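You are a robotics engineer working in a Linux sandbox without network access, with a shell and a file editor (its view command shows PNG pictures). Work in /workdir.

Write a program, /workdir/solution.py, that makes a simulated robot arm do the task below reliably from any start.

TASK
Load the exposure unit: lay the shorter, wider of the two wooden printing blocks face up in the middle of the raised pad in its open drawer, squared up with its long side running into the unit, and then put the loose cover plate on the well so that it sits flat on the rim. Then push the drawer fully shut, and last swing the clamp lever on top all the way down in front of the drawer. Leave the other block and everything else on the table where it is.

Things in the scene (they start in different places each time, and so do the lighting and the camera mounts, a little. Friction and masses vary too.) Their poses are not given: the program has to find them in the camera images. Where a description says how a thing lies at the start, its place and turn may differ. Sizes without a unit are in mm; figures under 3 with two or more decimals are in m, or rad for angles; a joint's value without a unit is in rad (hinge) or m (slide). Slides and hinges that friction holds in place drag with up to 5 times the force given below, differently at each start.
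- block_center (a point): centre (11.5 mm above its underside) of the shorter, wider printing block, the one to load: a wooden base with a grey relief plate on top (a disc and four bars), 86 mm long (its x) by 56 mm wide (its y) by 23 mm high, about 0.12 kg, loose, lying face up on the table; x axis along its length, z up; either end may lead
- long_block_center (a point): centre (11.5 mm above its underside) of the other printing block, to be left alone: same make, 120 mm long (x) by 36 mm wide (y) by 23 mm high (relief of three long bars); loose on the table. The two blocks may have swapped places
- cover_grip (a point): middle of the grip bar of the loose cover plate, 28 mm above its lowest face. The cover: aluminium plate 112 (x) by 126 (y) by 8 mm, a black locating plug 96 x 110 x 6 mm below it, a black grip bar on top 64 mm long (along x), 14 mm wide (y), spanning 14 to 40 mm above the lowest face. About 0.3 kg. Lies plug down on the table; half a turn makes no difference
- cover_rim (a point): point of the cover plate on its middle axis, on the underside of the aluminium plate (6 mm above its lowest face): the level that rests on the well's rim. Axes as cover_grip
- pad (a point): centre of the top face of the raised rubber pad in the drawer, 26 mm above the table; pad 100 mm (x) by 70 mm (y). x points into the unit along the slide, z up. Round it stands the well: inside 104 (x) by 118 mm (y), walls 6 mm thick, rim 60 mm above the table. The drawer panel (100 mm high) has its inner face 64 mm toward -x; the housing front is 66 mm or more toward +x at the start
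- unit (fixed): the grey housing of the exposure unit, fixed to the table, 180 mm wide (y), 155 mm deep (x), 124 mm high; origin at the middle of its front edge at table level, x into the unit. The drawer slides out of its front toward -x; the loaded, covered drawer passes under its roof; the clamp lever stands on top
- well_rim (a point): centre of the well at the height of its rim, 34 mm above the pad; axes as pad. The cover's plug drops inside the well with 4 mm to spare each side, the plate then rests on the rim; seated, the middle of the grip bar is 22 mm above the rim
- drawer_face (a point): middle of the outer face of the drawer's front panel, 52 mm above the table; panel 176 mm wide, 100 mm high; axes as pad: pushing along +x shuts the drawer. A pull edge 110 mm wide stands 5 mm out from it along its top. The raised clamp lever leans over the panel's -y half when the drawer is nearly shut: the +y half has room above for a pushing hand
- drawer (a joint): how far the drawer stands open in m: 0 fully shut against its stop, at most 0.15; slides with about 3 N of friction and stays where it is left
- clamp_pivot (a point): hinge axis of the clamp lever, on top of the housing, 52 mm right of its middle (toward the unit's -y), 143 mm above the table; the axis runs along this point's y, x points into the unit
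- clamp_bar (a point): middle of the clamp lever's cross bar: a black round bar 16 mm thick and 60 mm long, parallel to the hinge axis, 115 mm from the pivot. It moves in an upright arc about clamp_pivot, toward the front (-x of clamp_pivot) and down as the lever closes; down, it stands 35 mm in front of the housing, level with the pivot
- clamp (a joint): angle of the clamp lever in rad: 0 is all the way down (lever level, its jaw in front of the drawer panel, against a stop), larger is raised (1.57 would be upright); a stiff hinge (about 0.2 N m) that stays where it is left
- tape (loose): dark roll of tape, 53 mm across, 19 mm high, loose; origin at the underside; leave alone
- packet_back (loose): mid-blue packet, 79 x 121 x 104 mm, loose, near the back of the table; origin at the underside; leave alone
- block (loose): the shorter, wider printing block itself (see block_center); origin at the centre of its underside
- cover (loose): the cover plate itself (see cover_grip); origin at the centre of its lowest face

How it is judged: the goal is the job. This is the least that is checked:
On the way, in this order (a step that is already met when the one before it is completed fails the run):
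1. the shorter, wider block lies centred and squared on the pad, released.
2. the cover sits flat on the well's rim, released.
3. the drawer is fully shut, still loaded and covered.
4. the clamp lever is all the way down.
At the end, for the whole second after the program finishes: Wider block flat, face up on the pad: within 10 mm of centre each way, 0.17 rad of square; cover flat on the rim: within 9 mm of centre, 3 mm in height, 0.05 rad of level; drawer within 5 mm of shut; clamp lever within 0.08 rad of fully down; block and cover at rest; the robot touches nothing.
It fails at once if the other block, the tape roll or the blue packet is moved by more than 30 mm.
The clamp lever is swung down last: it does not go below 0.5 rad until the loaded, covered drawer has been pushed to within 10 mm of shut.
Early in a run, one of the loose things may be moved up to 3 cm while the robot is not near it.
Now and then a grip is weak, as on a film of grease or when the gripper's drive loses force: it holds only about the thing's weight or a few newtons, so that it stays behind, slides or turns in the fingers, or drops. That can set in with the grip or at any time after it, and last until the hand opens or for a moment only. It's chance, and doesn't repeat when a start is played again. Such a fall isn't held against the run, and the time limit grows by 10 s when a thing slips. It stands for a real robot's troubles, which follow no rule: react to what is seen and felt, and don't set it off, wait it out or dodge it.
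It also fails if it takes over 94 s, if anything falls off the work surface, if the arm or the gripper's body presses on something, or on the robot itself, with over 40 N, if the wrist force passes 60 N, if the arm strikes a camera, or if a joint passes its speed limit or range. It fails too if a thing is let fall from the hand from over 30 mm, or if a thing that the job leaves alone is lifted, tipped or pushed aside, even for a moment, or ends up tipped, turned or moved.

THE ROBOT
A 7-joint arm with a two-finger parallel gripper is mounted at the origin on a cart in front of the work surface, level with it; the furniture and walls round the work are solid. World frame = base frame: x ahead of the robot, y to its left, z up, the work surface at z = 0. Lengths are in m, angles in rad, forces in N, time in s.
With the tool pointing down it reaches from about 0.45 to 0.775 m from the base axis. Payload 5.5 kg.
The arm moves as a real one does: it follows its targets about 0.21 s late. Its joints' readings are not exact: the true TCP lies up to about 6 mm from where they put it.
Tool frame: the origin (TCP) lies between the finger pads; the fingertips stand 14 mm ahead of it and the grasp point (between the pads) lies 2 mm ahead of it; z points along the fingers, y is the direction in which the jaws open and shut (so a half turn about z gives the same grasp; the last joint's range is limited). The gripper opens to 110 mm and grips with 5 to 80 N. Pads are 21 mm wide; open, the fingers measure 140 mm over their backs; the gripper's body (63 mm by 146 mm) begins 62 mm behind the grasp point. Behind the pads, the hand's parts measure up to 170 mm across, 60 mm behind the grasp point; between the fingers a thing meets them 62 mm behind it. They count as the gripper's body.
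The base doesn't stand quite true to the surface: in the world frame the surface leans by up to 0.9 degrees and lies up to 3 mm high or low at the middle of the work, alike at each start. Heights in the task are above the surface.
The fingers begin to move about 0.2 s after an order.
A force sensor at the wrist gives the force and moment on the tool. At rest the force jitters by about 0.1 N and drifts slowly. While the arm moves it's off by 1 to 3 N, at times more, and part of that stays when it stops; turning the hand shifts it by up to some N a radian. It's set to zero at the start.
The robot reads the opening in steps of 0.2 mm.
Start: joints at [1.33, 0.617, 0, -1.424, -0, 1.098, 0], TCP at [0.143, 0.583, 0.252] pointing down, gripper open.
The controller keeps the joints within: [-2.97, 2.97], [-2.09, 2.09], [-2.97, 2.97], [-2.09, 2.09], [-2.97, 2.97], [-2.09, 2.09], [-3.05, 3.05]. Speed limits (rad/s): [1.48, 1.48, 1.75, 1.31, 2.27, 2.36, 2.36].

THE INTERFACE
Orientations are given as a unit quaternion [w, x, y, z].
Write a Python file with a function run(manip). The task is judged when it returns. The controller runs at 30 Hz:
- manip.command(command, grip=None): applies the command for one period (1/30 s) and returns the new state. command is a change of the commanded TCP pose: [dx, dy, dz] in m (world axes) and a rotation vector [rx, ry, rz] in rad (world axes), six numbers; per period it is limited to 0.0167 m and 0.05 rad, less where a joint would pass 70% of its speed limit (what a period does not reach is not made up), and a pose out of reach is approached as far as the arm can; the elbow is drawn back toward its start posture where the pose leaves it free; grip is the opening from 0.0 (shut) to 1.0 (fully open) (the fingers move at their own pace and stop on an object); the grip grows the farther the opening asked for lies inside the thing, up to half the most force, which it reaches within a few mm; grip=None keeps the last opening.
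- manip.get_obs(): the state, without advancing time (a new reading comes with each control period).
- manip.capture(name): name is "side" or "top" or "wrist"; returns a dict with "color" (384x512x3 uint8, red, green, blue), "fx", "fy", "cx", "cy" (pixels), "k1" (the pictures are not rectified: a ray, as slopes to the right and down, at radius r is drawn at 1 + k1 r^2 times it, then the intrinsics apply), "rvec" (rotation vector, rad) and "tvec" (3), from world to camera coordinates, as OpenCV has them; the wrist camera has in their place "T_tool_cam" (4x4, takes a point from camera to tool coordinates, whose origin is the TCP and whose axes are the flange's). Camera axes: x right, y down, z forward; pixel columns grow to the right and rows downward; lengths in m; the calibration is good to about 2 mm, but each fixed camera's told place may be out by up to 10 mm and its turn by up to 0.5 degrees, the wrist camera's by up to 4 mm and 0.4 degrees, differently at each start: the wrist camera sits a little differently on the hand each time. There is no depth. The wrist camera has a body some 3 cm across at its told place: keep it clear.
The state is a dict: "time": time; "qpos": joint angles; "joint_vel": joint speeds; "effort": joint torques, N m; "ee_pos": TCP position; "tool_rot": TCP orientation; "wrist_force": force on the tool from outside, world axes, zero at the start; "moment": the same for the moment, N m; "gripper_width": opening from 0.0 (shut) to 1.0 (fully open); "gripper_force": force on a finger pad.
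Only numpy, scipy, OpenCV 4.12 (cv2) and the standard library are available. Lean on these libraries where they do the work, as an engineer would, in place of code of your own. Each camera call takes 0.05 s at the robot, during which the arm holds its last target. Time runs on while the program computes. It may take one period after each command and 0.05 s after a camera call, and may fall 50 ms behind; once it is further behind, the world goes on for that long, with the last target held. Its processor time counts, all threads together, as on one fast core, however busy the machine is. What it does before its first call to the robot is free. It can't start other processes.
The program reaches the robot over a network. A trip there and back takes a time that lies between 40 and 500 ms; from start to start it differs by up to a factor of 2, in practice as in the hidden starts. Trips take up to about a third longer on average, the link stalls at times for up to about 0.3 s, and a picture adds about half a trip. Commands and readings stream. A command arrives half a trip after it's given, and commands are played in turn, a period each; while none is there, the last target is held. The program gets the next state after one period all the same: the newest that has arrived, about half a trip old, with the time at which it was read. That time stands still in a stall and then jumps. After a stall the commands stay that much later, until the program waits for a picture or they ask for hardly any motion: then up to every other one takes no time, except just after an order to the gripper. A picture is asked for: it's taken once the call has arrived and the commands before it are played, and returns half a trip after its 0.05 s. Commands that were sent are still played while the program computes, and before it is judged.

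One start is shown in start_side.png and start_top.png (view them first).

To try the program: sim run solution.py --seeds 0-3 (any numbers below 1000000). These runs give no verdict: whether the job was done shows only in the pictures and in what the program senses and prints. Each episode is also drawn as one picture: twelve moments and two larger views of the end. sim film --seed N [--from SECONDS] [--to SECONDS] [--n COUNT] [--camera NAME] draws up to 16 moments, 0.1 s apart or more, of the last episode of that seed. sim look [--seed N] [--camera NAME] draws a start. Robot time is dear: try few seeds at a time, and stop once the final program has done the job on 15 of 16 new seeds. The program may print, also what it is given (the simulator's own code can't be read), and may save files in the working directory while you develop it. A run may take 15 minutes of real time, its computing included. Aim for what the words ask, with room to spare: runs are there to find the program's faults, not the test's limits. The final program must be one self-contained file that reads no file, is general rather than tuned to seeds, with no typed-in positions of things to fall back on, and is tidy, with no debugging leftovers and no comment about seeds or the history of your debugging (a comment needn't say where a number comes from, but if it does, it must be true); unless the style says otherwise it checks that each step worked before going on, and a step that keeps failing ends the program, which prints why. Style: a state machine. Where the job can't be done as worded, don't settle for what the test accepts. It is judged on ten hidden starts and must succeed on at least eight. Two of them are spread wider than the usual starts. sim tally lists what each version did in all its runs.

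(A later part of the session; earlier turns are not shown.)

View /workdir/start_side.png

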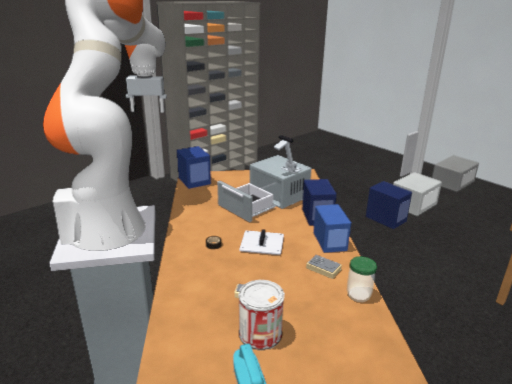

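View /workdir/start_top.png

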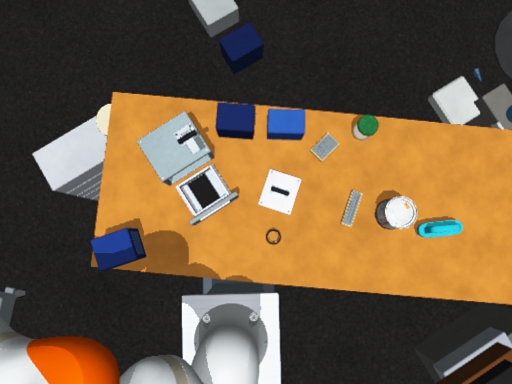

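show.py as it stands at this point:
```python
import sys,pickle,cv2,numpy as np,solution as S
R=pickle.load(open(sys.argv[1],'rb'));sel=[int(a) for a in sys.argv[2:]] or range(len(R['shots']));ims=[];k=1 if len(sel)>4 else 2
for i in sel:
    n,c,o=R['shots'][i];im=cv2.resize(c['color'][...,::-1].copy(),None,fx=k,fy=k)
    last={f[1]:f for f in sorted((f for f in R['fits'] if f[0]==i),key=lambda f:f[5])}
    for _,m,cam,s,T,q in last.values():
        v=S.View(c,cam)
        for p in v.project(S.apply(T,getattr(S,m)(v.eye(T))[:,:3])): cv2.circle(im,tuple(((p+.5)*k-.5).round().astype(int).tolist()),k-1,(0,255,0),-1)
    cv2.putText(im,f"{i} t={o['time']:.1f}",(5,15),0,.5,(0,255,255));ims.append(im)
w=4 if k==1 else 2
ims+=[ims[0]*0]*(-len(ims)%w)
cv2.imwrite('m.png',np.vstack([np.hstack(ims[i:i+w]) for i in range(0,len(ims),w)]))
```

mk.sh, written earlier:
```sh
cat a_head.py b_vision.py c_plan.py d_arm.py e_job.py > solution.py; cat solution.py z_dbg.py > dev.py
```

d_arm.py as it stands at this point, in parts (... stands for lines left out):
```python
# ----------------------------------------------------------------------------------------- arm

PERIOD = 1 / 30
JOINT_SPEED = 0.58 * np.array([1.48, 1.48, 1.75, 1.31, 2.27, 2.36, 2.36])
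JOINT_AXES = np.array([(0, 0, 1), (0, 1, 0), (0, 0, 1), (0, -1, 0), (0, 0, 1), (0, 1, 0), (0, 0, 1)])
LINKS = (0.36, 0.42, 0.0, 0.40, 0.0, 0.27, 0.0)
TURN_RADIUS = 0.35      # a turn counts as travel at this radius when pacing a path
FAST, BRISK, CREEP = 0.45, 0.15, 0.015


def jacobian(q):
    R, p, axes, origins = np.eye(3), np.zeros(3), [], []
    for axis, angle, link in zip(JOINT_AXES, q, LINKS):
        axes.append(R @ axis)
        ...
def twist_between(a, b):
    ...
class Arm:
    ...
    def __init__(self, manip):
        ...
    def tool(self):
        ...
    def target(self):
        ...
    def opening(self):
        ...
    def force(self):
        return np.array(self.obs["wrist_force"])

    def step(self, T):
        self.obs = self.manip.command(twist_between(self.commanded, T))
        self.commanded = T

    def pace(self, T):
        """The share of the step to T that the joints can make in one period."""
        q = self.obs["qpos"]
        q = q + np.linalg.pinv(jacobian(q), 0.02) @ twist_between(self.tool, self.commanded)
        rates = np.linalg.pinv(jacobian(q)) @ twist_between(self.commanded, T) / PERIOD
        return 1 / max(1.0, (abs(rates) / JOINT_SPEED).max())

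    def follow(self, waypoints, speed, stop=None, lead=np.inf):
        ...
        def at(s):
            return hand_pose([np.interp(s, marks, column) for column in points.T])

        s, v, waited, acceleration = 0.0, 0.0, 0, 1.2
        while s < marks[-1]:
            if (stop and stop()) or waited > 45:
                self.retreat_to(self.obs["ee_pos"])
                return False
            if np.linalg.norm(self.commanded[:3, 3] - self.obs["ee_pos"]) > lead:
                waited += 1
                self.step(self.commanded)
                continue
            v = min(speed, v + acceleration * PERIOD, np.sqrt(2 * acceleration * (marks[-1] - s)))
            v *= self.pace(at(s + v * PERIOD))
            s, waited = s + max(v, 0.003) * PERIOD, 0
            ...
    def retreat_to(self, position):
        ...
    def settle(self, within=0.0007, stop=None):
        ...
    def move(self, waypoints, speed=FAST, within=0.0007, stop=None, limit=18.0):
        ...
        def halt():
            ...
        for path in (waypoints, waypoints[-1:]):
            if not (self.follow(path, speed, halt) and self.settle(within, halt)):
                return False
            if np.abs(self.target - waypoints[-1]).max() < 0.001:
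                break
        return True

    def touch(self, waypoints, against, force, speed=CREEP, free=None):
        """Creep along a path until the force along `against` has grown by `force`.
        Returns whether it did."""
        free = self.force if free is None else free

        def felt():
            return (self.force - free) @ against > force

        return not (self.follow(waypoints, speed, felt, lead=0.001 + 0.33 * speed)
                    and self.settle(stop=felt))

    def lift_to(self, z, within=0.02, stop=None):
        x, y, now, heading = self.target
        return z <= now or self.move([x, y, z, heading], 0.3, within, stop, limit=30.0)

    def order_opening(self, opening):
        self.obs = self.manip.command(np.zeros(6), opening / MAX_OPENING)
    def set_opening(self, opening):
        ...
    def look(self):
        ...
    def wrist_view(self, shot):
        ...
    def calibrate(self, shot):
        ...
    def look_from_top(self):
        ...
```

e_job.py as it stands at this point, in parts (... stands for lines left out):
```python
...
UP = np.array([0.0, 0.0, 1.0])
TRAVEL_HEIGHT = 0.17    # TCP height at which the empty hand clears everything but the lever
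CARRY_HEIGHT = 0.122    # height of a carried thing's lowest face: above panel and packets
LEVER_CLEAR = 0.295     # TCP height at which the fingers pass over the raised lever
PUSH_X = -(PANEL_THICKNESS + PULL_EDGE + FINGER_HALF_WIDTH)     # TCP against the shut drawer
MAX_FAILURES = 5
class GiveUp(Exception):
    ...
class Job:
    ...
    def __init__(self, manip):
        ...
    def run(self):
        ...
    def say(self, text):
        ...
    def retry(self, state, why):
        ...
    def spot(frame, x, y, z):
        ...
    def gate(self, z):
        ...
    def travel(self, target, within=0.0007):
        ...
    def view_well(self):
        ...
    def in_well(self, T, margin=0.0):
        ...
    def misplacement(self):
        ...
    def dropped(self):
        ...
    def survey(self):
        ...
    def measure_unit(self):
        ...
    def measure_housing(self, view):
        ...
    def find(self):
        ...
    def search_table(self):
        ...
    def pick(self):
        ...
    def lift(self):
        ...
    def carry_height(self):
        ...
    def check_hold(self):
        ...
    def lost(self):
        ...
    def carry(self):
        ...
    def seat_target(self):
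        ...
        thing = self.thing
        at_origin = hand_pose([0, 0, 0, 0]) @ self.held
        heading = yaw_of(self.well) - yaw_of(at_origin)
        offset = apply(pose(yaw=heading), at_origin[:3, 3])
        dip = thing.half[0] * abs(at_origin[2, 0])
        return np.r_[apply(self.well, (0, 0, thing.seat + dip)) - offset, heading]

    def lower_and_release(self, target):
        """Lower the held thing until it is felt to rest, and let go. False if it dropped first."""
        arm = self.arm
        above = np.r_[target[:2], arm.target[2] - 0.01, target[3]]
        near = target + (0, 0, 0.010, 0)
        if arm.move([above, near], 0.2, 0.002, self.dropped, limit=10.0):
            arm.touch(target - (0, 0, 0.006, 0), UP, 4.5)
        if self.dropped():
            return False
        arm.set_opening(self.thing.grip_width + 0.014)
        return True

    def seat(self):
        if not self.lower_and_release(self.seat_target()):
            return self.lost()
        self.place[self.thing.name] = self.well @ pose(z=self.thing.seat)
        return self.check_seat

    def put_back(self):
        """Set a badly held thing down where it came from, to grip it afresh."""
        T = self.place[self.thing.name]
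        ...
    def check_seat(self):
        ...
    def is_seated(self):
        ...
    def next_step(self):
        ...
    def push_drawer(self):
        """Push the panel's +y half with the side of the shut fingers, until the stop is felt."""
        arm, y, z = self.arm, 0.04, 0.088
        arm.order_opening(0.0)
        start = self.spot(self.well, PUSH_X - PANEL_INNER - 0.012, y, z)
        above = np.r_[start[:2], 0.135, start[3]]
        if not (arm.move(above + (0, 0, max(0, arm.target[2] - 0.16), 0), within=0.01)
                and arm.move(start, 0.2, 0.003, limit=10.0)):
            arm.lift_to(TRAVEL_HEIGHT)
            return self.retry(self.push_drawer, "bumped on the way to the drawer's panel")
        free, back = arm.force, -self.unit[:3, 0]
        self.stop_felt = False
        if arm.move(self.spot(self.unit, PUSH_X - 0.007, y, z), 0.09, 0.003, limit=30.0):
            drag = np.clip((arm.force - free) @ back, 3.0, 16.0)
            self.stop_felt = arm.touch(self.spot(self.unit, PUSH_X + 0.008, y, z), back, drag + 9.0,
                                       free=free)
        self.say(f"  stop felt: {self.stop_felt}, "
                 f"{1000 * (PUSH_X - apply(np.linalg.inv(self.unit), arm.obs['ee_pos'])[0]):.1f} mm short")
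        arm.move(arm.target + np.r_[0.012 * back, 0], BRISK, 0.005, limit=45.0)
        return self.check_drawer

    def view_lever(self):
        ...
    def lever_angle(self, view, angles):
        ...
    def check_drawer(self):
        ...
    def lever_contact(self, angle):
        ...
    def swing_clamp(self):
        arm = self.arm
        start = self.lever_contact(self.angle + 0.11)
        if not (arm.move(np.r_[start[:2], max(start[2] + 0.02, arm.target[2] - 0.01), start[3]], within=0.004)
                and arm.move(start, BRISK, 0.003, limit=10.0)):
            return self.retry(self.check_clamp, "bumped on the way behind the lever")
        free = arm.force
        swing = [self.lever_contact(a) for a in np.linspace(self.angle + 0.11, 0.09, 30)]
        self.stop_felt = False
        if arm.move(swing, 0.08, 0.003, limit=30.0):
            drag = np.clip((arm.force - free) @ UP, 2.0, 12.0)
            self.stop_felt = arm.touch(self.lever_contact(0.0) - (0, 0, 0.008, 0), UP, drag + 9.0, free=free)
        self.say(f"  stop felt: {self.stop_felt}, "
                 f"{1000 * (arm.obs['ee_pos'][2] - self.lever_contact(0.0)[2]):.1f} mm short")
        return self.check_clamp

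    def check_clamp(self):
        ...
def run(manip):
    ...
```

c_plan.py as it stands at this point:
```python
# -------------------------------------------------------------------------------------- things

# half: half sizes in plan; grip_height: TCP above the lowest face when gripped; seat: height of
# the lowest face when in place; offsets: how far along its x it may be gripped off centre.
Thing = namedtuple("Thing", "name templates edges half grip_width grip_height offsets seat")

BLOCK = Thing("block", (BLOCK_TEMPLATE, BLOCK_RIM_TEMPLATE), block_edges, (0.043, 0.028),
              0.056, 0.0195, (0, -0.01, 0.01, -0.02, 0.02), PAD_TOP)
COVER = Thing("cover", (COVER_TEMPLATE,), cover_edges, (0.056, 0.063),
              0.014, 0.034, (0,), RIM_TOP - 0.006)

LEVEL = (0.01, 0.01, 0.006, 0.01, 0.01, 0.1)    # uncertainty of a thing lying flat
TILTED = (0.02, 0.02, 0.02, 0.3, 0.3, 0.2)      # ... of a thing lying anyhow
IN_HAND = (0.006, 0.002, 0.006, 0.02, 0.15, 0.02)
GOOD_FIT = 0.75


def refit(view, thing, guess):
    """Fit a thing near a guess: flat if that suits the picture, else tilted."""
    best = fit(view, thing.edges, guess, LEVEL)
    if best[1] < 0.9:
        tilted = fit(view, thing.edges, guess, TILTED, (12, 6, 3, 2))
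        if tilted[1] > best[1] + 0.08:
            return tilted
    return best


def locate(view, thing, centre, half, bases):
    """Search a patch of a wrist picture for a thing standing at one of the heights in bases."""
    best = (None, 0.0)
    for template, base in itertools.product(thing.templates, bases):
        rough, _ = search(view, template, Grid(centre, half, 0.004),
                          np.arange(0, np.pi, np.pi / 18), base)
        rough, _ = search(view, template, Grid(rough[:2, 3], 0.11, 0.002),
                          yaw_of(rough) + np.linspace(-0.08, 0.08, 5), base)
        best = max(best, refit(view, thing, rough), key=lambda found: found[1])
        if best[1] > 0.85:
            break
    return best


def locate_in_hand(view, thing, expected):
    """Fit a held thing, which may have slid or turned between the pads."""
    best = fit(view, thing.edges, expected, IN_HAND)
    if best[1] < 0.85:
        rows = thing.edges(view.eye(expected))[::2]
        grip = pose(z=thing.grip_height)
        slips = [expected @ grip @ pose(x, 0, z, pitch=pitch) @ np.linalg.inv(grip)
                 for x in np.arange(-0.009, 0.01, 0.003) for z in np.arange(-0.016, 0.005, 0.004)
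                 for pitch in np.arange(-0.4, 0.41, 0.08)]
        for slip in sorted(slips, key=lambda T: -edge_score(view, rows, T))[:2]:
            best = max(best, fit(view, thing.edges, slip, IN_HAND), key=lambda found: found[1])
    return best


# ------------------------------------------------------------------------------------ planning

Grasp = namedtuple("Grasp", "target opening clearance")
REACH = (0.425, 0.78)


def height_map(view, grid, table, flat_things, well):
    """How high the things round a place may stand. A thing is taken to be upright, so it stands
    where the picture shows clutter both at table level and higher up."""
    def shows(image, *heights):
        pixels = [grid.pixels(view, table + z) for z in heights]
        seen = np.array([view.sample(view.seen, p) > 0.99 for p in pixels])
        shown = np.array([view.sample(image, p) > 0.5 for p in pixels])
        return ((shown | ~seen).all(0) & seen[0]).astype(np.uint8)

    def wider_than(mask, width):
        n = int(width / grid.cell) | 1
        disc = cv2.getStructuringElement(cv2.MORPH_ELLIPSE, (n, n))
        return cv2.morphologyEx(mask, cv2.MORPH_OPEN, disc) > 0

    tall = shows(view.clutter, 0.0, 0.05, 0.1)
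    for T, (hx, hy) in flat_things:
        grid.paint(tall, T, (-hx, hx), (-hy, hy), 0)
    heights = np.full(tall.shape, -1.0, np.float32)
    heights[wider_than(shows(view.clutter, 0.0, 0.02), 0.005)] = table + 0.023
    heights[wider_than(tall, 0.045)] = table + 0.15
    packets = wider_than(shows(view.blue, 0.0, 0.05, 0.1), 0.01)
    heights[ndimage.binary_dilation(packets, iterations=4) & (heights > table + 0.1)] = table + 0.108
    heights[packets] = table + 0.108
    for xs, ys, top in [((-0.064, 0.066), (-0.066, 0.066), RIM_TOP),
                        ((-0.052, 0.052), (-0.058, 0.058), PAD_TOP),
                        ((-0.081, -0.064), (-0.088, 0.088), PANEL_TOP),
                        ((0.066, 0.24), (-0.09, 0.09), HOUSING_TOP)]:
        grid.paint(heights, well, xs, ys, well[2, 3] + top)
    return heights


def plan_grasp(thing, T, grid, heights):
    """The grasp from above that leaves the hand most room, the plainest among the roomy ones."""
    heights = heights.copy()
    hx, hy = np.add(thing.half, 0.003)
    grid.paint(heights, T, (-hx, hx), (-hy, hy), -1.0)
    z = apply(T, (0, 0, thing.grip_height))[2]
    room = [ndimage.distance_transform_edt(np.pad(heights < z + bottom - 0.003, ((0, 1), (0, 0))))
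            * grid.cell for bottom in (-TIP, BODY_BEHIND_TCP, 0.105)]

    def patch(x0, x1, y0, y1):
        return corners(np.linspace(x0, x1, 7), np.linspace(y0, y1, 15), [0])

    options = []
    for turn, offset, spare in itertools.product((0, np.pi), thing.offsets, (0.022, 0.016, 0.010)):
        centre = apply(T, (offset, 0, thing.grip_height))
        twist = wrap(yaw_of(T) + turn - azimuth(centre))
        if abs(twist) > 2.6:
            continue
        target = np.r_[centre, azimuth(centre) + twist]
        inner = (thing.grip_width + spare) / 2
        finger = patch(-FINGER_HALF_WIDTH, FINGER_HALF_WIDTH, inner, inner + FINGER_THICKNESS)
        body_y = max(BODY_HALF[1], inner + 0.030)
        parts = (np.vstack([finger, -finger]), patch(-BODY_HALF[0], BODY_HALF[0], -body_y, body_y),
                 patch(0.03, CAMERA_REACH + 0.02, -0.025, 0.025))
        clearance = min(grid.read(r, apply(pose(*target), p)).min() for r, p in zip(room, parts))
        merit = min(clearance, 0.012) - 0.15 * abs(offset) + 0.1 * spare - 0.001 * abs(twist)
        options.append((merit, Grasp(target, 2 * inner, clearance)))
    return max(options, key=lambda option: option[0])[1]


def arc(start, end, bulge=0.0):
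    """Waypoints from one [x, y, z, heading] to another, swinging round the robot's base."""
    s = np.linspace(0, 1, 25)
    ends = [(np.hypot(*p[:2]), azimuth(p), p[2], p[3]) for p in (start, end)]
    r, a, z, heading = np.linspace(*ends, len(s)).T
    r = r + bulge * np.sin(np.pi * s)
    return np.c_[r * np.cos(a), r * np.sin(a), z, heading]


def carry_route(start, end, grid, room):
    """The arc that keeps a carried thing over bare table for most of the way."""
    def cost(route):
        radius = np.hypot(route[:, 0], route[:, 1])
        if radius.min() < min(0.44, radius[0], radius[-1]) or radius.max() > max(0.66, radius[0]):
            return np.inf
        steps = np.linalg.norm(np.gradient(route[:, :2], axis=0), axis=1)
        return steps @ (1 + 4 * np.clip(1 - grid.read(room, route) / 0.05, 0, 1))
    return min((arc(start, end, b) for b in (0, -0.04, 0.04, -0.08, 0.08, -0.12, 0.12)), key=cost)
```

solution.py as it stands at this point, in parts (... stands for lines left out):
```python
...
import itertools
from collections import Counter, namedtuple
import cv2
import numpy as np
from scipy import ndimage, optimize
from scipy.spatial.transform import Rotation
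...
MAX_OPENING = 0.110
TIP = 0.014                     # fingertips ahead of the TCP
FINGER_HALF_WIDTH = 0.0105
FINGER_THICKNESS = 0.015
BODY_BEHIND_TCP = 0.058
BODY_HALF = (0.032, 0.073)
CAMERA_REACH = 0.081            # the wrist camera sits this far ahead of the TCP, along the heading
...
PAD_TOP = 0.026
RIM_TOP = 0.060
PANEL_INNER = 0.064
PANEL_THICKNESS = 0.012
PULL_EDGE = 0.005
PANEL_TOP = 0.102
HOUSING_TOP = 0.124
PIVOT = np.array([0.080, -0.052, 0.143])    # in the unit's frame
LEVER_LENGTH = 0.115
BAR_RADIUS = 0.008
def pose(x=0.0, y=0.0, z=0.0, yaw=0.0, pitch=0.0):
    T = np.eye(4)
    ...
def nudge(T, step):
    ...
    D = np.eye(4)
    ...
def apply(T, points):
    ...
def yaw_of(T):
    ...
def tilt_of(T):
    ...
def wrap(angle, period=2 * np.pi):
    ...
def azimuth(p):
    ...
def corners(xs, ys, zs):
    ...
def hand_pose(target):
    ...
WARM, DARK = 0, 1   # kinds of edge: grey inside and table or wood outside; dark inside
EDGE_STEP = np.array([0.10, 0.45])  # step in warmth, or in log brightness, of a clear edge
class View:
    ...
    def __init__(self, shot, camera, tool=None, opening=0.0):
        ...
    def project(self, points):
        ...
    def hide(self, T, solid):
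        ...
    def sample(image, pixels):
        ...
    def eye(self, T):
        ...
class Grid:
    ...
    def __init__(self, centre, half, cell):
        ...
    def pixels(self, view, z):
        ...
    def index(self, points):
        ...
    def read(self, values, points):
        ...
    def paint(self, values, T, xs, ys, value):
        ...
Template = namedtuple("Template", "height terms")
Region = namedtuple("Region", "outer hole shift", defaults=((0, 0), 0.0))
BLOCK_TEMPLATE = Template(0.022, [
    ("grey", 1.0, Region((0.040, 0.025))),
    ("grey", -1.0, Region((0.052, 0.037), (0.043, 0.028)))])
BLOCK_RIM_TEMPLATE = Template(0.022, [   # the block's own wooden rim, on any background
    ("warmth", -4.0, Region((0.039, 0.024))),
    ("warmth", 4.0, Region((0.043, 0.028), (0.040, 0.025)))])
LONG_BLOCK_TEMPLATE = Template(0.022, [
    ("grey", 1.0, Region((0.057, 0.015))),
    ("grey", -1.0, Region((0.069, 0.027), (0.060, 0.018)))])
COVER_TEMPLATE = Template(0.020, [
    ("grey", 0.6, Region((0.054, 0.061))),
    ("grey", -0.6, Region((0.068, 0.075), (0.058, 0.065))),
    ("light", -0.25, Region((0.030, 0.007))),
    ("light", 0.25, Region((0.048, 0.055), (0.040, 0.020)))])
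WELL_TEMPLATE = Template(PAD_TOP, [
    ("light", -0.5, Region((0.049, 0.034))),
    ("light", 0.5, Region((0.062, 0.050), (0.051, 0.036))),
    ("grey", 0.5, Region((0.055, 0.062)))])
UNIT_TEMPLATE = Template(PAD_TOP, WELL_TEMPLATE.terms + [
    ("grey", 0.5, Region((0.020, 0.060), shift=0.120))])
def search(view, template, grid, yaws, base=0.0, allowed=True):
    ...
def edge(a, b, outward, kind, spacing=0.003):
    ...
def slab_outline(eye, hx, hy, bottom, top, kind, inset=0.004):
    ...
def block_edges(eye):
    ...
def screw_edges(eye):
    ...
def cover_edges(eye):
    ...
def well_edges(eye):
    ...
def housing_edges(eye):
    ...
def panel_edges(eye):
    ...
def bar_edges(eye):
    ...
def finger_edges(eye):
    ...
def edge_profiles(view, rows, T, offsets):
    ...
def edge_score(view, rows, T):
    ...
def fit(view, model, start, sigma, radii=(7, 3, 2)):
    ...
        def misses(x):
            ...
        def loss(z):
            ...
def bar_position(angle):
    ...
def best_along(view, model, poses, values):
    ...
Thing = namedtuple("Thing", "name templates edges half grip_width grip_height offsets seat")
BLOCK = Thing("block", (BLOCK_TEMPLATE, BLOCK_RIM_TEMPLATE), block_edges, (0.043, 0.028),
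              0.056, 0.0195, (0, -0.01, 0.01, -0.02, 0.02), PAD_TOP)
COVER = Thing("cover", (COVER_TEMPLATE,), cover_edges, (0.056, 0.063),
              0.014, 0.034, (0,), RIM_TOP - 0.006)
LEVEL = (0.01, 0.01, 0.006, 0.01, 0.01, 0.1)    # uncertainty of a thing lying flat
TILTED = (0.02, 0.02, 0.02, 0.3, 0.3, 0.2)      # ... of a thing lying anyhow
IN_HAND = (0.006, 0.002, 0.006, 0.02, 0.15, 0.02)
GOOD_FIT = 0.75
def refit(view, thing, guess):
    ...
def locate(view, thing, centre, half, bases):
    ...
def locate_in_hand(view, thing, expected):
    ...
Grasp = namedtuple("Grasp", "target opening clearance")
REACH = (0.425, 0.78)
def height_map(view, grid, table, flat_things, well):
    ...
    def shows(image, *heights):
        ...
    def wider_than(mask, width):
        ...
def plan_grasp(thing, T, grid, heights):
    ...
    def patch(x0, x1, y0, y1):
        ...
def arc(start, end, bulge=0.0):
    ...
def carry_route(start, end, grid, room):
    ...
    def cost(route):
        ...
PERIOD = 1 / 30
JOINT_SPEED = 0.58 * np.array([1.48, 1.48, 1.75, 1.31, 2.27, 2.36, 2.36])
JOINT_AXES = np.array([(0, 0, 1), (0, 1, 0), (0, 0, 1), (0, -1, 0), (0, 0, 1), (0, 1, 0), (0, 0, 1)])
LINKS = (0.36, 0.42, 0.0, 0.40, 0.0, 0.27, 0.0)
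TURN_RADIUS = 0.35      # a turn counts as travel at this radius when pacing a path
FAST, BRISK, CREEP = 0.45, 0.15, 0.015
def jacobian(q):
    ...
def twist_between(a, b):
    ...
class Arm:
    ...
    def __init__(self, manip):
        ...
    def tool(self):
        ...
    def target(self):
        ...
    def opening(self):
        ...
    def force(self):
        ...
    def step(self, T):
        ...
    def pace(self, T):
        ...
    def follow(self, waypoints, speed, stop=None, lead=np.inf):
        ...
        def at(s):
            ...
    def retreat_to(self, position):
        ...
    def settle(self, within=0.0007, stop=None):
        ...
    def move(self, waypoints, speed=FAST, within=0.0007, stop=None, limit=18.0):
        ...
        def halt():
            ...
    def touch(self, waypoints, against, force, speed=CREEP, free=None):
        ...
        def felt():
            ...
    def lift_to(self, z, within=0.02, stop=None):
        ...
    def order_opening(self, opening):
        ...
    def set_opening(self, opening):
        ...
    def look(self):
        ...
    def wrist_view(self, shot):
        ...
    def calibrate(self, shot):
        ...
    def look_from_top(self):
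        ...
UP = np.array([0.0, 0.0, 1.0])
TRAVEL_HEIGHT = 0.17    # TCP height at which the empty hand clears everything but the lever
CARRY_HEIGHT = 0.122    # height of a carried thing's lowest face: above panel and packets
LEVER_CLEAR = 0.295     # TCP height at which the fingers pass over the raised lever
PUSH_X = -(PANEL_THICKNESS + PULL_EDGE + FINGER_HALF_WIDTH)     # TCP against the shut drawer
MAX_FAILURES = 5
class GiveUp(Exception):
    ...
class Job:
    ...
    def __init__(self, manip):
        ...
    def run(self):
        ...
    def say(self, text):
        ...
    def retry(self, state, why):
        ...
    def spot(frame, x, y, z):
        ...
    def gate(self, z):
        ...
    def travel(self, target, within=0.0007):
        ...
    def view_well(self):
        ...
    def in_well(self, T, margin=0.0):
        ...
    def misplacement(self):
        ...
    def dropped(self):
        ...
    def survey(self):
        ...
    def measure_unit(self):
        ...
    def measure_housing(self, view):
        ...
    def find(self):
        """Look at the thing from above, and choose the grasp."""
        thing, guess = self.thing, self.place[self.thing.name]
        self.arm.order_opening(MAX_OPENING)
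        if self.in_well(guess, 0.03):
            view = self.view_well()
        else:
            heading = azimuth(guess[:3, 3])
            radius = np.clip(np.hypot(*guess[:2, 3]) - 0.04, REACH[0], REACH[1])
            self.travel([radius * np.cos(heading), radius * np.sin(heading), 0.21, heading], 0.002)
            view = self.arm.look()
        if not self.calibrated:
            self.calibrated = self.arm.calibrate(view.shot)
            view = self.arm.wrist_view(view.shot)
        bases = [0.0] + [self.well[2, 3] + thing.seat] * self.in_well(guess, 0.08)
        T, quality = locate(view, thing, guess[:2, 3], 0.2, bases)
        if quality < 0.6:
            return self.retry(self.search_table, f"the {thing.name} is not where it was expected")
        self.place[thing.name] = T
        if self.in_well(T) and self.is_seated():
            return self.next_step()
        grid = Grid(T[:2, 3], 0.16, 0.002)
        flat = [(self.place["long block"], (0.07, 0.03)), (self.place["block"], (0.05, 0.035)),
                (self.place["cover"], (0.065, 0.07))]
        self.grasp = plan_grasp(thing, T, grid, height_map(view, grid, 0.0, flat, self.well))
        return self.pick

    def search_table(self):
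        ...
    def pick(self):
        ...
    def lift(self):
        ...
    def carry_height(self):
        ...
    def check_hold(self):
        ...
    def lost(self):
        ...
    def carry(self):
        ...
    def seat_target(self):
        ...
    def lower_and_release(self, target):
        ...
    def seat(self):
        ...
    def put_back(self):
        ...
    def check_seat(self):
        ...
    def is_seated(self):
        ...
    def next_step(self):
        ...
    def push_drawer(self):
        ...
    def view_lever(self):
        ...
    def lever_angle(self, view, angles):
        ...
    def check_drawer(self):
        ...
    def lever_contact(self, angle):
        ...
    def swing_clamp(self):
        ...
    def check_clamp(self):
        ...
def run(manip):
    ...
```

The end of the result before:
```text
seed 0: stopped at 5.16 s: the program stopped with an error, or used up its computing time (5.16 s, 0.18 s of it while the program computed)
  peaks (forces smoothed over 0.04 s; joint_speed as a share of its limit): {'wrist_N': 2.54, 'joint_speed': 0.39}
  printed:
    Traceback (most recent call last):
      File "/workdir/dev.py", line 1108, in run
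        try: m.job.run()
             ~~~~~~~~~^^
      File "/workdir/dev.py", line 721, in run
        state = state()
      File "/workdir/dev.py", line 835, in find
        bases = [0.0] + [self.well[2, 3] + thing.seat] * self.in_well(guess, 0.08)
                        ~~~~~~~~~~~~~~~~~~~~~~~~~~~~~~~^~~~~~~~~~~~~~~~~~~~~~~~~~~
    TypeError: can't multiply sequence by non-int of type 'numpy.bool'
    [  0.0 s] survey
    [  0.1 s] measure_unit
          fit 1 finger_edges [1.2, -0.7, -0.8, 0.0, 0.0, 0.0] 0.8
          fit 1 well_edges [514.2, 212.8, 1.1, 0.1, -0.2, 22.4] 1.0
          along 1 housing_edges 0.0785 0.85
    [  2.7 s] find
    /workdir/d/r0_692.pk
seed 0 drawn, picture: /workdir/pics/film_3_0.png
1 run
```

```bash
cd /workdir; sed -i 's/bases = \[0.0\] + \[self.well\[2, 3\] + thing.seat\] \* self.in_well(guess, 0.08)/bases = [0.0, self.well[2, 3] + thing.seat] if self.in_well(guess, 0.08) else [0.0]/' e_job.py; sh mk.sh; wc -l solution.py; sim run dev.py --seeds 0
```

```text
1080 solution.py
seed 0: stopped at 15.02 s: the force at the wrist passed 60 N (15.02 s, 0.16 s of it while the program computed)
  peaks (forces smoothed over 0.04 s; joint_speed as a share of its limit): {'wrist_N': 60.35, 'joint_speed': 0.49}
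  printed:
    [  0.0 s] survey
    [  0.1 s] measure_unit
          fit 1 finger_edges [1.2, -0.7, -0.8, 0.0, 0.0, 0.0] 0.8
          fit 1 well_edges [514.2, 212.8, 1.1, 0.1, -0.2, 22.4] 1.0
          along 1 housing_edges 0.0785 0.85
    [  2.7 s] find
          fit 2 block_edges [518.6, -318.5, -1.9, -0.0, -0.0, 94.4] 1.0
          grasp [ 0.519 -0.318  0.018 -1.494] 0.078 0.08
    [  5.1 s] pick
          fit 3 block_edges [519.0, -317.8, -2.3, -0.1, -0.2, 94.4] 1.0
    [  8.6 s] lift
          fit 4 block_edges [519.0, -317.5, 121.0, 0.1, -0.2, -85.6] 1.05
    [  9.7 s] carry
          fit 5 block_edges [513.8, 212.2, 121.8, 0.2, -0.1, 22.4] 1.03
    [ 12.9 s] seat
    /workdir/d/r1_730.pk
seed 0 drawn, picture: /workdir/pics/film_4_0.png
1 run
```

```bash
cd /workdir; cat > lg.py <<'E'
import sys,pickle,numpy as np
np.set_printoptions(precision=1,suppress=True,linewidth=160)
R=pickle.load(open(sys.argv[1],'rb'));a,b=map(float,sys.argv[2:4]);k=int(sys.argv[4]) if len(sys.argv)>4 else 1
for c,g,o in [l for l in R['log'] if a<=l[2]['time']<=b][::k]: print('%.2f'%o['time'],c*1e3,(o['ee_pos']-c)*1e3,o['wrist_force'],'%.1f %.1f'%(o['gripper_width']*110,o['gripper_force']),g if g is not None else '')
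E
python3 lg.py d/r1_730.pk 13.5 16; python3 lg.py d/r1_730.pk 7.5 9 2; python3 show.py d/r1_730.pk 2 3 4 5
```

View /workdir/m.png

```text
13.51 [514.6 212.8  56.8] [ 0.4  0.2 31.3] [ 0.6  0.2 -2. ] 55.5 40.0 
13.54 [514.6 212.8  56.8] [ 0.3  0.2 25.5] [ 0.7  0.4 -2.7] 55.5 40.0 
13.57 [514.6 212.8  56.8] [ 0.2  0.2 20.3] [ 0.9 -0.6 -3.5] 55.5 40.0 
13.61 [514.6 212.8  56.8] [ 0.1  0.1 15.9] [ 0.6 -0.3 -3.5] 55.5 40.0 
13.64 [514.6 212.8  56.8] [ 0.1  0.1 12.4] [ 0.2 -0.5 -3.2] 55.5 40.0 
13.68 [514.6 212.8  56.8] [0.  0.1 9.5] [ 0.9 -0.3 -2.4] 55.5 40.0 
13.71 [514.6 212.8  56.8] [0.  0.  7.3] [ 0.5 -0.6 -2.5] 55.5 40.0 
13.74 [514.6 212.8  56.8] [-0.1  0.   5.5] [ 0.6 -0.4 -1.9] 55.5 40.0 
13.78 [514.6 212.8  56.8] [-0.1  0.   4.2] [ 0.6 -0.6 -1.5] 55.5 40.0 
13.81 [514.6 212.8  56.8] [-0.1  0.   3.1] [ 0.3 -0.6 -1.6] 55.5 40.0 
13.83 [514.6 212.8  56.8] [-0.1  0.   2.5] [ 0.3 -0.7 -1.7] 55.5 40.0 
13.88 [514.6 212.8  56.8] [-0.  -0.   1.8] [ 0.4 -0.2 -1.4] 55.5 40.0 
13.91 [514.6 212.8  56.3] [-0.1 -0.   1.8] [ 0.5 -0.5 -1.1] 55.5 40.0 
13.94 [514.6 212.8  55.8] [-0.1 -0.   2. ] [ 0.3 -0.4 -1.4] 55.5 40.0 
13.97 [514.6 212.8  55.3] [-0.  -0.   2.3] [ 0.3 -0.5 -1. ] 55.5 40.0 
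14.01 [514.6 212.8  54.8] [-0.  -0.   2.5] [ 0.5 -0.3 -0.9] 55.5 40.0 
14.03 [514.6 212.8  54.3] [-0.  -0.1  2.8] [ 0.5 -0.2 -1. ] 55.5 40.0 
14.06 [514.6 212.8  53.8] [-0.  -0.   3.2] [ 0.6 -0.1 -1. ] 55.5 40.0 
14.10 [514.6 212.8  53.3] [-0.  -0.   3.3] [ 0.5 -0.2 -0.6] 55.5 40.0 
14.14 [514.6 212.8  52.8] [-0.  -0.   3.4] [ 0.7 -0.2 -1.3] 55.5 40.0 
14.18 [514.6 212.8  52.3] [-0.1  0.   3.6] [ 0.6 -0.2 -1. ] 55.5 40.0 
14.21 [514.6 212.8  51.8] [-0.  -0.   3.7] [ 0.8 -0.5 -0.9] 55.5 40.0 
14.24 [514.6 212.8  51.3] [-0.  -0.   3.8] [ 0.7 -0.5 -1.1] 55.5 40.0 
14.28 [514.6 212.8  50.8] [-0.  -0.   3.8] [ 0.7 -0.6 -1.1] 55.5 40.0 
14.30 [514.6 212.8  50.3] [-0. -0.  4.] [ 0.8 -0.3 -1.1] 55.5 40.0 
14.34 [514.6 212.8  49.8] [-0.  -0.   3.9] [ 0.6 -0.6 -1.1] 55.5 40.0 
14.38 [514.6 212.8  49.3] [-0.  -0.   3.9] [ 0.8 -0.7 -1. ] 55.5 40.0 
14.40 [514.6 212.8  48.8] [-0.  -0.   4.1] [ 1.  -0.9 -1.3] 55.5 40.0 
14.44 [514.6 212.8  48.3] [-0. -0.  4.] [ 0.8 -0.4 -1.4] 55.5 40.0 
14.47 [514.6 212.8  47.8] [-0.  -0.   4.1] [ 0.9 -0.6 -1.1] 55.5 40.0 
14.50 [514.6 212.8  47.3] [-0.1 -0.   4.1] [ 0.8 -0.2 -1. ] 55.5 40.0 
14.53 [514.6 212.8  46.8] [-0.  -0.   4.1] [ 1.  -0.4 -0.9] 55.5 40.0 
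14.57 [514.6 212.8  46.3] [-0. -0.  4.] [ 0.7 -0.7 -1.1] 55.5 40.0 
14.60 [514.6 212.8  45.8] [-0.  -0.   4.2] [ 0.8 -0.3 -1.1] 55.5 40.0 
14.63 [514.6 212.8  45.3] [-0.  -0.   4.2] [ 0.7 -0.8 -1.4] 55.5 40.0 
14.66 [514.6 212.8  44.8] [-0.1 -0.   4.3] [ 0.5 -0.6 -1.4] 55.5 40.0 
14.71 [514.6 212.8  44.3] [-0. -0.  4.] [ 0.7 -0.5 -1.2] 55.5 40.0 
14.74 [514.6 212.8  43.8] [-0. -0.  4.] [ 0.7 -0.6 -1.4] 55.5 40.0 
14.78 [514.6 212.8  43.3] [-0. -0.  4.] [ 0.9 -0.5 -1. ] 55.5 40.0 
14.81 [514.6 212.8  42.8] [-0. -0.  4.] [ 1.  -0.3 -1. ] 55.5 40.0 
14.83 [514.6 212.8  42.3] [-0.1 -0.   4.1] [ 0.4 -0.5 -1.3] 55.5 40.0 
14.88 [514.6 212.8  41.8] [-0. -0.  4.] [ 0.  -0.9  1.1] 55.5 40.0 
14.91 [514.6 212.8  41.3] [-0.1 -0.   4.2] [-5.4 -2.8 32.2] 55.5 40.0 
14.93 [514.6 212.8  45.5] [ 0.2  0.1 -0. ] [-4.8 -2.8 40.7] 55.5 40.0 
14.97 [514.6 212.8  45.5] [ 0.7  0.3 -0.2] [-4.8 -2.6 57.2] 55.5 40.0 0.6363636363636365
7.51 [ 519.  -317.9   20.1] [ 0.  -0.4 35.3] [-0.4 -1.6  0.5] 78.1 0.0 
7.58 [ 519.  -317.9   17.2] [ 0.1 -0.3 29.7] [ 0.3 -1.7 -0.2] 78.1 0.0 
7.63 [ 519.  -317.9   17.2] [ 0.1 -0.3 22. ] [-0.3 -2.1 -0.4] 78.1 0.0 
7.70 [ 519.  -317.9   17.2] [ 0.1 -0.2 14.1] [-0.2 -1.7 -1.8] 78.1 0.0 
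7.78 [ 519.  -317.9   17.2] [-0.1 -0.1  7.9] [-0.2 -1.7 -0.9] 78.1 0.0 
7.84 [ 519.  -317.9   17.2] [-0.1 -0.1  4.6] [ 0.1 -1.9 -0.4] 78.1 0.0 
7.91 [ 519.  -317.9   17.2] [-0.  -0.   2.7] [-0.1 -1.6 -0. ] 78.1 0.0 
7.97 [ 519.  -317.9   17.2] [-0.  -0.   1.5] [-0.4 -2.2 -0.3] 78.1 0.0 
8.04 [ 519.  -317.9   17.2] [-0.  -0.   0.9] [-0.2 -1.8 -0.1] 78.1 0.0 
8.10 [ 519.  -317.9   17.2] [-0.  -0.   0.5] [ 0.2 -1.7  0.2] 78.1 0.0 
8.18 [ 519.  -317.9   17.2] [-0.  -0.   0.2] [-0.  -1.8  0.1] 78.1 0.0 
8.23 [ 519.  -317.9   17.2] [-0.   0.   0.1] [ 0.  -2.   0.3] 78.1 0.0 
8.31 [ 519.  -317.9   17.2] [ 0.  -0.   0.1] [-0.2 -2.1  0.3] 78.1 0.0 
8.38 [ 519.  -317.9   17.2] [-0. -0.  0.] [ 0.  -2.  -0.1] 63.7 0.0 
8.44 [ 519.  -317.9   17.2] [0. 0. 0.] [-0.5 -1.8  0.8] 55.5 40.0 
8.50 [ 519.  -317.9   17.2] [-0. -0.  0.] [-0.2 -1.8  0.7] 55.5 40.0 
8.57 [ 519.  -317.9   17.2] [-0. -0. -0.] [-0.3 -1.8  0.8] 55.5 40.0 
8.62 [ 519.  -317.9   21.2] [-0. -0. -4.] [-0.3 -2.   0.7] 55.5 40.0 
8.70 [ 519.  -317.9   30.6] [  0.   -0.  -13.3] [ 0.  -2.1 -1.3] 55.5 40.0 
8.78 [ 519.  -317.9   45.2] [ -0.1   0.  -27.2] [ 0.7 -2.1 -2.6] 55.5 40.0 
8.84 [ 519.  -317.9   64.6] [ -0.2   0.1 -43.6] [-0.4 -1.9 -3.6] 55.5 40.0 
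8.91 [ 519.  -317.9   84.6] [ -0.1   0.1 -57.2] [-0.2 -2.6 -3.7] 55.5 40.0 
8.97 [ 519.  -317.9  104.6] [ -0.1   0.1 -68.4] [-0.7 -3.1 -2.8] 55.5 40.0
```

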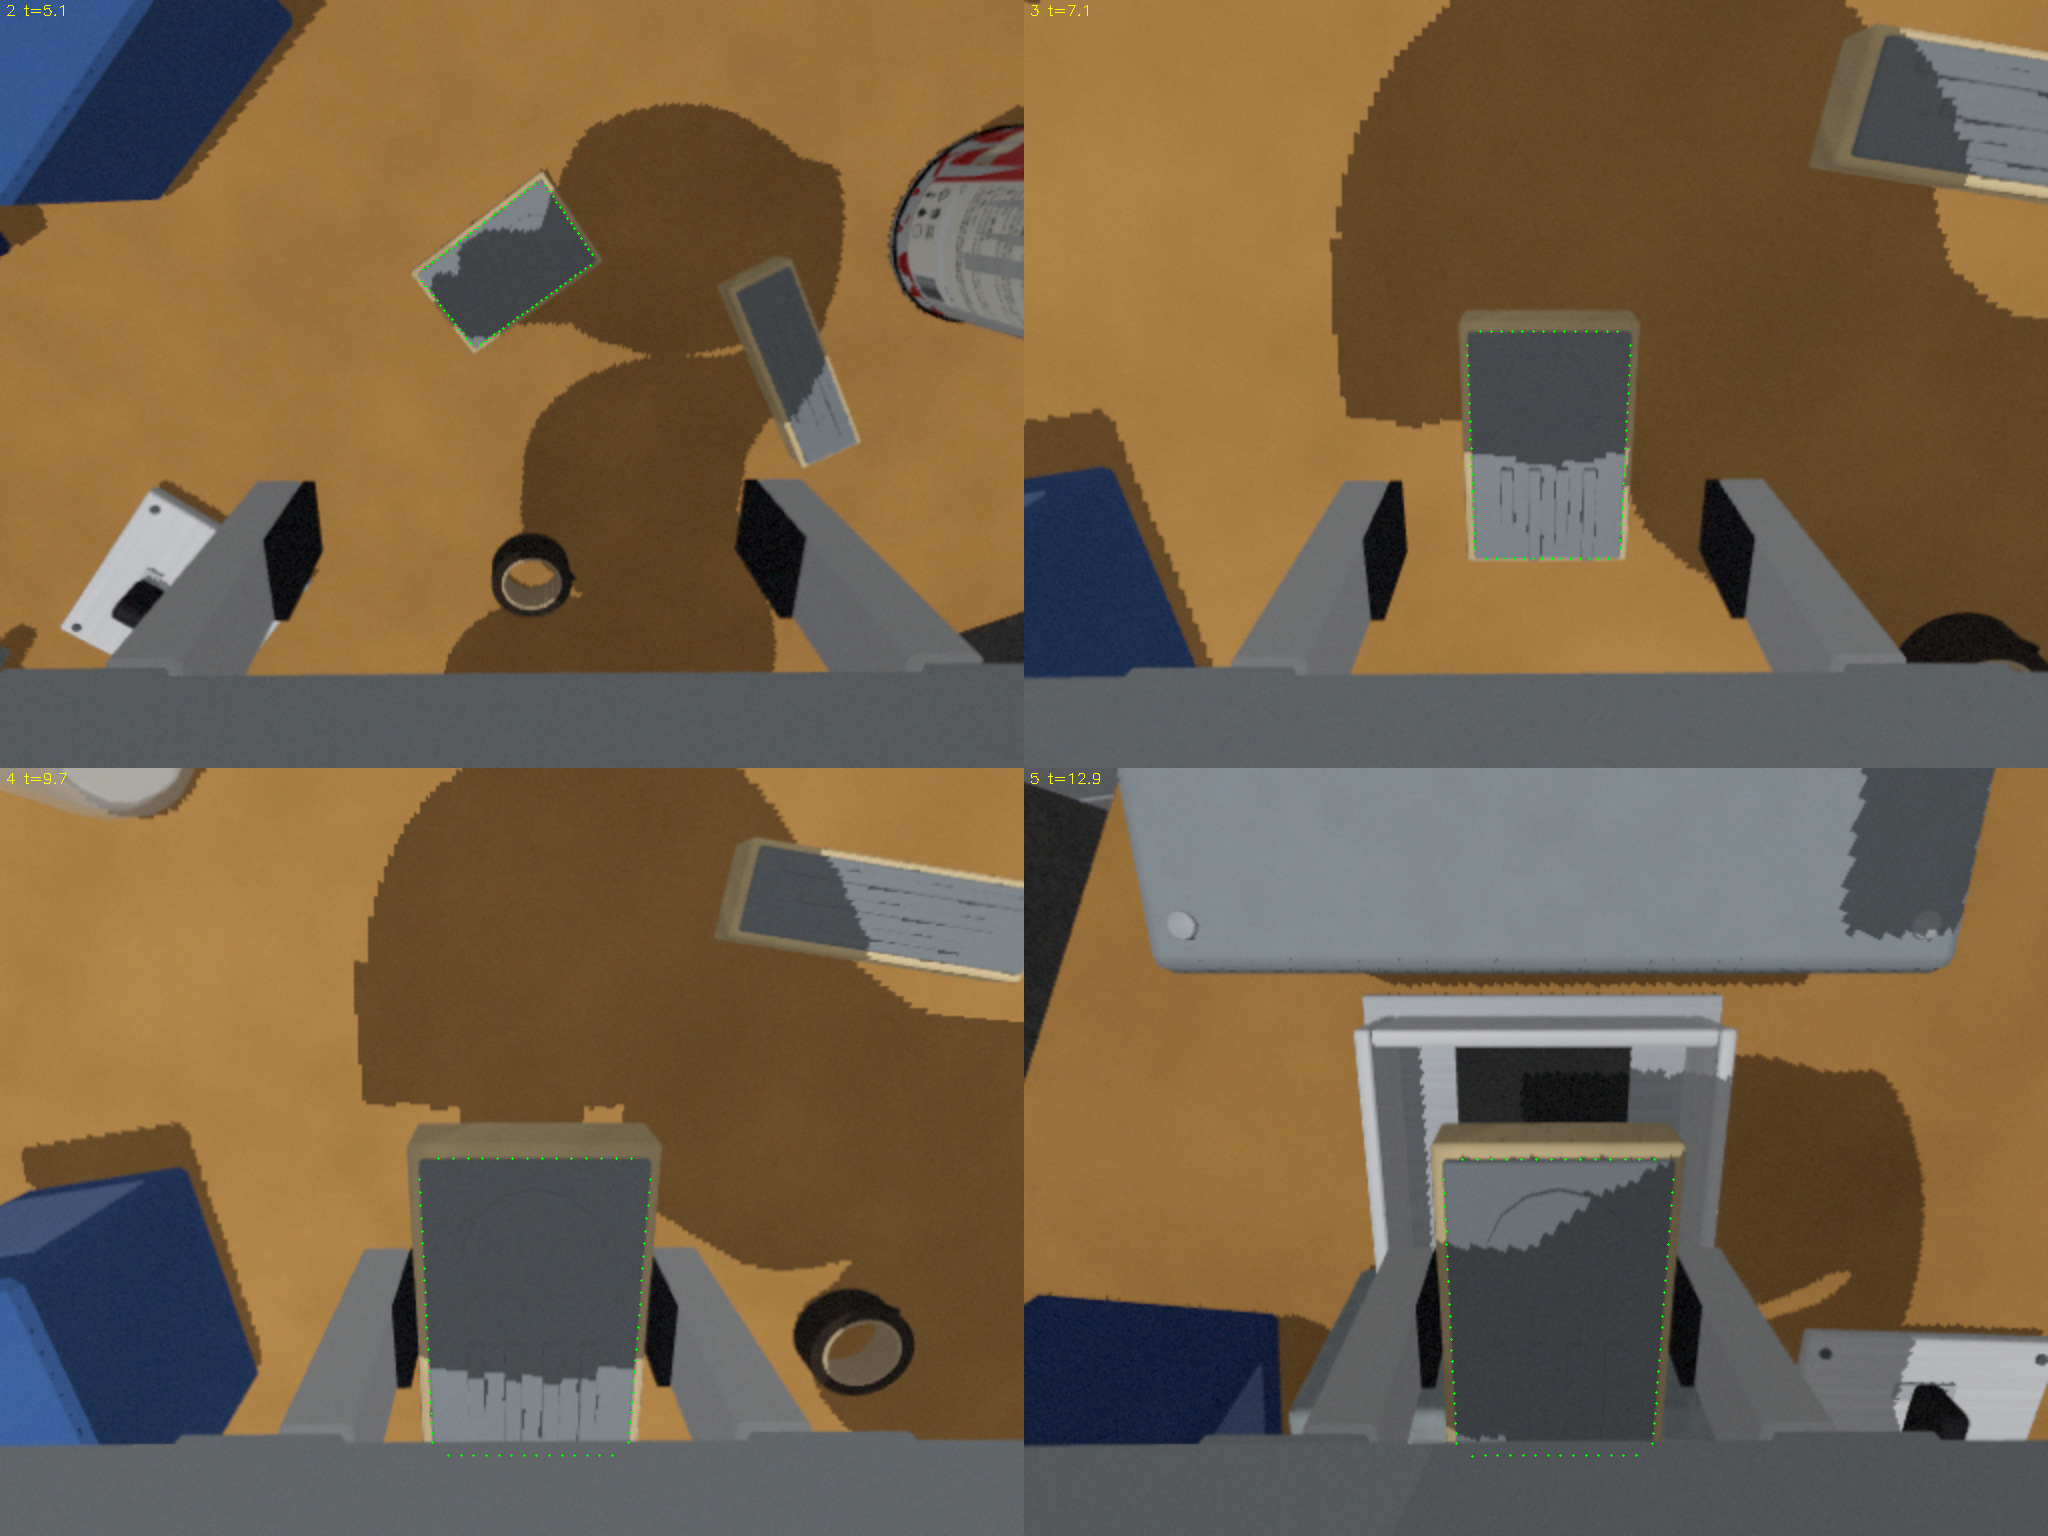

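```bash
cd /workdir; python3 - <<'E'
s=open('d_arm.py').read()
s=s.replace("FAST, BRISK, CREEP = 0.45, 0.15, 0.015","FAST, BRISK, CREEP = 0.45, 0.15, 0.0022     # the arm is stiff: it meets hard stops at a creep")
s=s.replace("max(v, 0.003)","max(v, 0.002)")
a=s.index("    def touch(");b=s.index("    def lift_to")
s=s[:a]+'''    def touch(self, target, against, force, speed=CREEP):
        """Move toward a target until the force along `against` has grown by `force`, then
        back off. Returns where the hand was stopped, or None if it met nothing."""
        before = self.force

        def felt():
            return (self.force - before) @ against > force

        if self.follow(target, speed, felt, lead=0.0001 + 0.3 * speed) and self.settle(0.0003, felt):
            return None
        stopped = self.commanded[:3, 3].copy()
        self.retreat_to(stopped + 0.002 * against)
        return stopped

'''+s[b:]
open('d_arm.py','w').write(s)
s=open('e_job.py').read()
a=s.index("    def lower_and_release(");b=s.index("    def seat(self)")
s=s[:a]+'''    def lower_and_release(self, target):
        """Lower the held thing until it rests, and let go. False if it dropped first. Over the
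        last millimetres the grip is light, so that the thing slides in it instead of jamming."""
        arm = self.arm
        above = np.r_[target[:2], arm.target[2] - 0.01, target[3]]
        arrived = arm.move([above, target + (0, 0, 0.009, 0)], 0.2, 0.002, self.dropped, limit=10.0)
        if self.dropped():
            return False
        if arrived:
            arm.order_opening(arm.opening - 0.0004)
            arm.wait(0.35)
            arm.touch(target - (0, 0, 0.002, 0), UP, 4.0, speed=0.012)
        arm.set_opening(self.thing.grip_width + 0.014)
        return True

'''+s[b:]
a=s.index("        free, back = arm.force");b=s.index("        return self.check_drawer\n")
s=s[:a]+'''        back, stopped = -self.unit[:3, 0], None
        if arm.move(self.spot(self.unit, PUSH_X - 0.005, y, z), 0.09, 0.0008, limit=28.0):
            stopped = arm.touch(self.spot(self.unit, PUSH_X + 0.005, y, z), back, 8.0)
        self.stop_felt = stopped is not None
        self.say(f"  stop felt: {self.stop_felt}, "
                 f"{1000 * (PUSH_X - apply(np.linalg.inv(self.unit), arm.obs['ee_pos'])[0]):.1f} mm short")
        arm.move(arm.target + np.r_[0.012 * back, 0], BRISK, 0.005, limit=55.0)
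'''+s[b:]
a=s.index("        free = arm.force\n        swing");b=s.index("        self.say(f\"  stop felt",a)
s=s[:a]+'''        swing = [self.lever_contact(a) for a in np.linspace(self.angle + 0.11, 0.07, 30)]
        stopped = None
        if arm.move(swing, 0.08, 0.0008, limit=28.0):
            stopped = arm.touch(self.lever_contact(0.0) - (0, 0, 0.006, 0), UP, 8.0)
        self.stop_felt = stopped is not None
'''+s[b:]
open('e_job.py','w').write(s)
s=open('d_arm.py').read()
s=s.replace('''    def pace(self''','''    def wait(self, seconds):
        for _ in range(round(seconds / PERIOD)):
            self.step(self.commanded)

    def pace(self''').replace("limit=30.0)","limit=45.0)")
open('d_arm.py','w').write(s)
E
sed -i 's/0.056, 0.0195,/0.056, 0.021,/' c_plan.py; sh mk.sh;  sim run dev.py --seeds 0
```

```text
seed 0: ran (54.69 s, 0.72 s of it while the program computed)
  peaks (forces smoothed over 0.04 s; joint_speed as a share of its limit): {'wrist_N': 25.54, 'joint_speed': 0.59}
  printed:
    [  0.0 s] survey
    [  0.1 s] measure_unit
          fit 1 finger_edges [1.2, -0.7, -0.8, 0.0, 0.0, 0.0] 0.8
          fit 1 well_edges [514.2, 212.8, 1.1, 0.1, -0.2, 22.4] 1.0
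          along 1 housing_edges 0.0785 0.85
    [  2.7 s] find
          fit 2 block_edges [518.6, -318.5, -2.0, -0.0, -0.0, 94.4] 1.0
          grasp [ 0.519 -0.318  0.019 -1.494] 0.078 0.08
    [  5.1 s] pick
          fit 3 block_edges [519.0, -317.8, -2.3, -0.1, -0.1, 94.4] 1.0
    [  8.6 s] lift
          fit 4 block_edges [519.0, -317.6, 121.0, 0.3, -0.3, -85.5] 1.05
    [  9.8 s] carry
          fit 5 block_edges [513.7, 212.2, 121.9, 0.5, -0.0, 22.4] 1.05
    [ 12.9 s] seat
    [ 15.9 s] check_seat
          fit 6 block_edges [514.7, 213.0, 26.3, 0.1, -0.2, 22.4] 1.0
          fit 6 well_edges [514.3, 213.1, 0.8, 0.2, -0.2, 22.4] 1.02
          along 6 housing_edges 0.0785 0.75
    [ 17.9 s]   block off by [ 0.4 -0.1 -0.6] mm, turn and tilt [-0.001  0.002] rad
    [ 17.9 s] find
          fit 7 cover_edges [444.2, -26.2, -0.6, 0.1, -0.1, 20.4] 0.91
          grasp [ 0.444 -0.026  0.033  0.356] 0.036 0.054
    [ 19.7 s] pick
          fit 8 cover_edges [443.9, -26.6, -0.9, 0.2, 0.0, 20.5] 0.84
          fit 8 cover_edges [443.9, -26.7, -0.9, 0.9, 0.1, 20.4] 0.86
    [ 23.0 s] lift
          fit 9 cover_edges [443.7, -26.6, 121.7, 0.2, -0.3, 20.6] 0.8
          fit 9 cover_edges [443.7, -26.6, 121.7, 0.2, -0.3, 20.6] 0.8
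          fit 9 cover_edges [443.7, -26.6, 121.7, 0.2, -0.4, 20.6] 0.82
    [ 24.3 s] carry
          fit 10 cover_edges [513.9, 212.6, 121.8, 0.2, -0.5, 22.4] 0.64
          fit 10 cover_edges [513.9, 212.6, 121.8, 0.2, -0.5, 22.4] 0.64
          fit 10 cover_edges [513.9, 212.6, 121.8, 0.2, -0.5, 22.4] 0.63
    [ 26.3 s] seat
    [ 29.5 s] check_seat
          fit 11 cover_edges [514.2, 212.8, 53.7, 0.2, -0.5, 22.4] 0.64
          fit 11 cover_edges [517.3, 213.8, 56.2, 4.7, -0.8, 22.7] 0.54
    [ 31.3 s]   cover off by [-0.  -0.  -1.2] mm, turn and tilt [-0.001  0.005] rad
    [ 31.3 s] push_drawer
    [ 39.7 s]   stop felt: True, 3.2 mm short
    [ 40.1 s] check_drawer
          along 12 panel_edges 0.002 0.77
    [ 42.2 s]   drawer open by 2 mm
          along 12 bar_edges 1.46 0.73
    [ 42.2 s]   lever at 1.46 rad
    [ 42.2 s] swing_clamp
    [ 51.0 s]   stop felt: True, 0.1 mm short
    [ 51.0 s] check_clamp
          along 13 bar_edges 0.01 0.69
    [ 53.3 s]   lever at 0.01 rad
    [ 53.3 s] done
    /workdir/d/r2_804.pk
seed 0 drawn, picture: /workdir/pics/film_5_0.png
1 run
```

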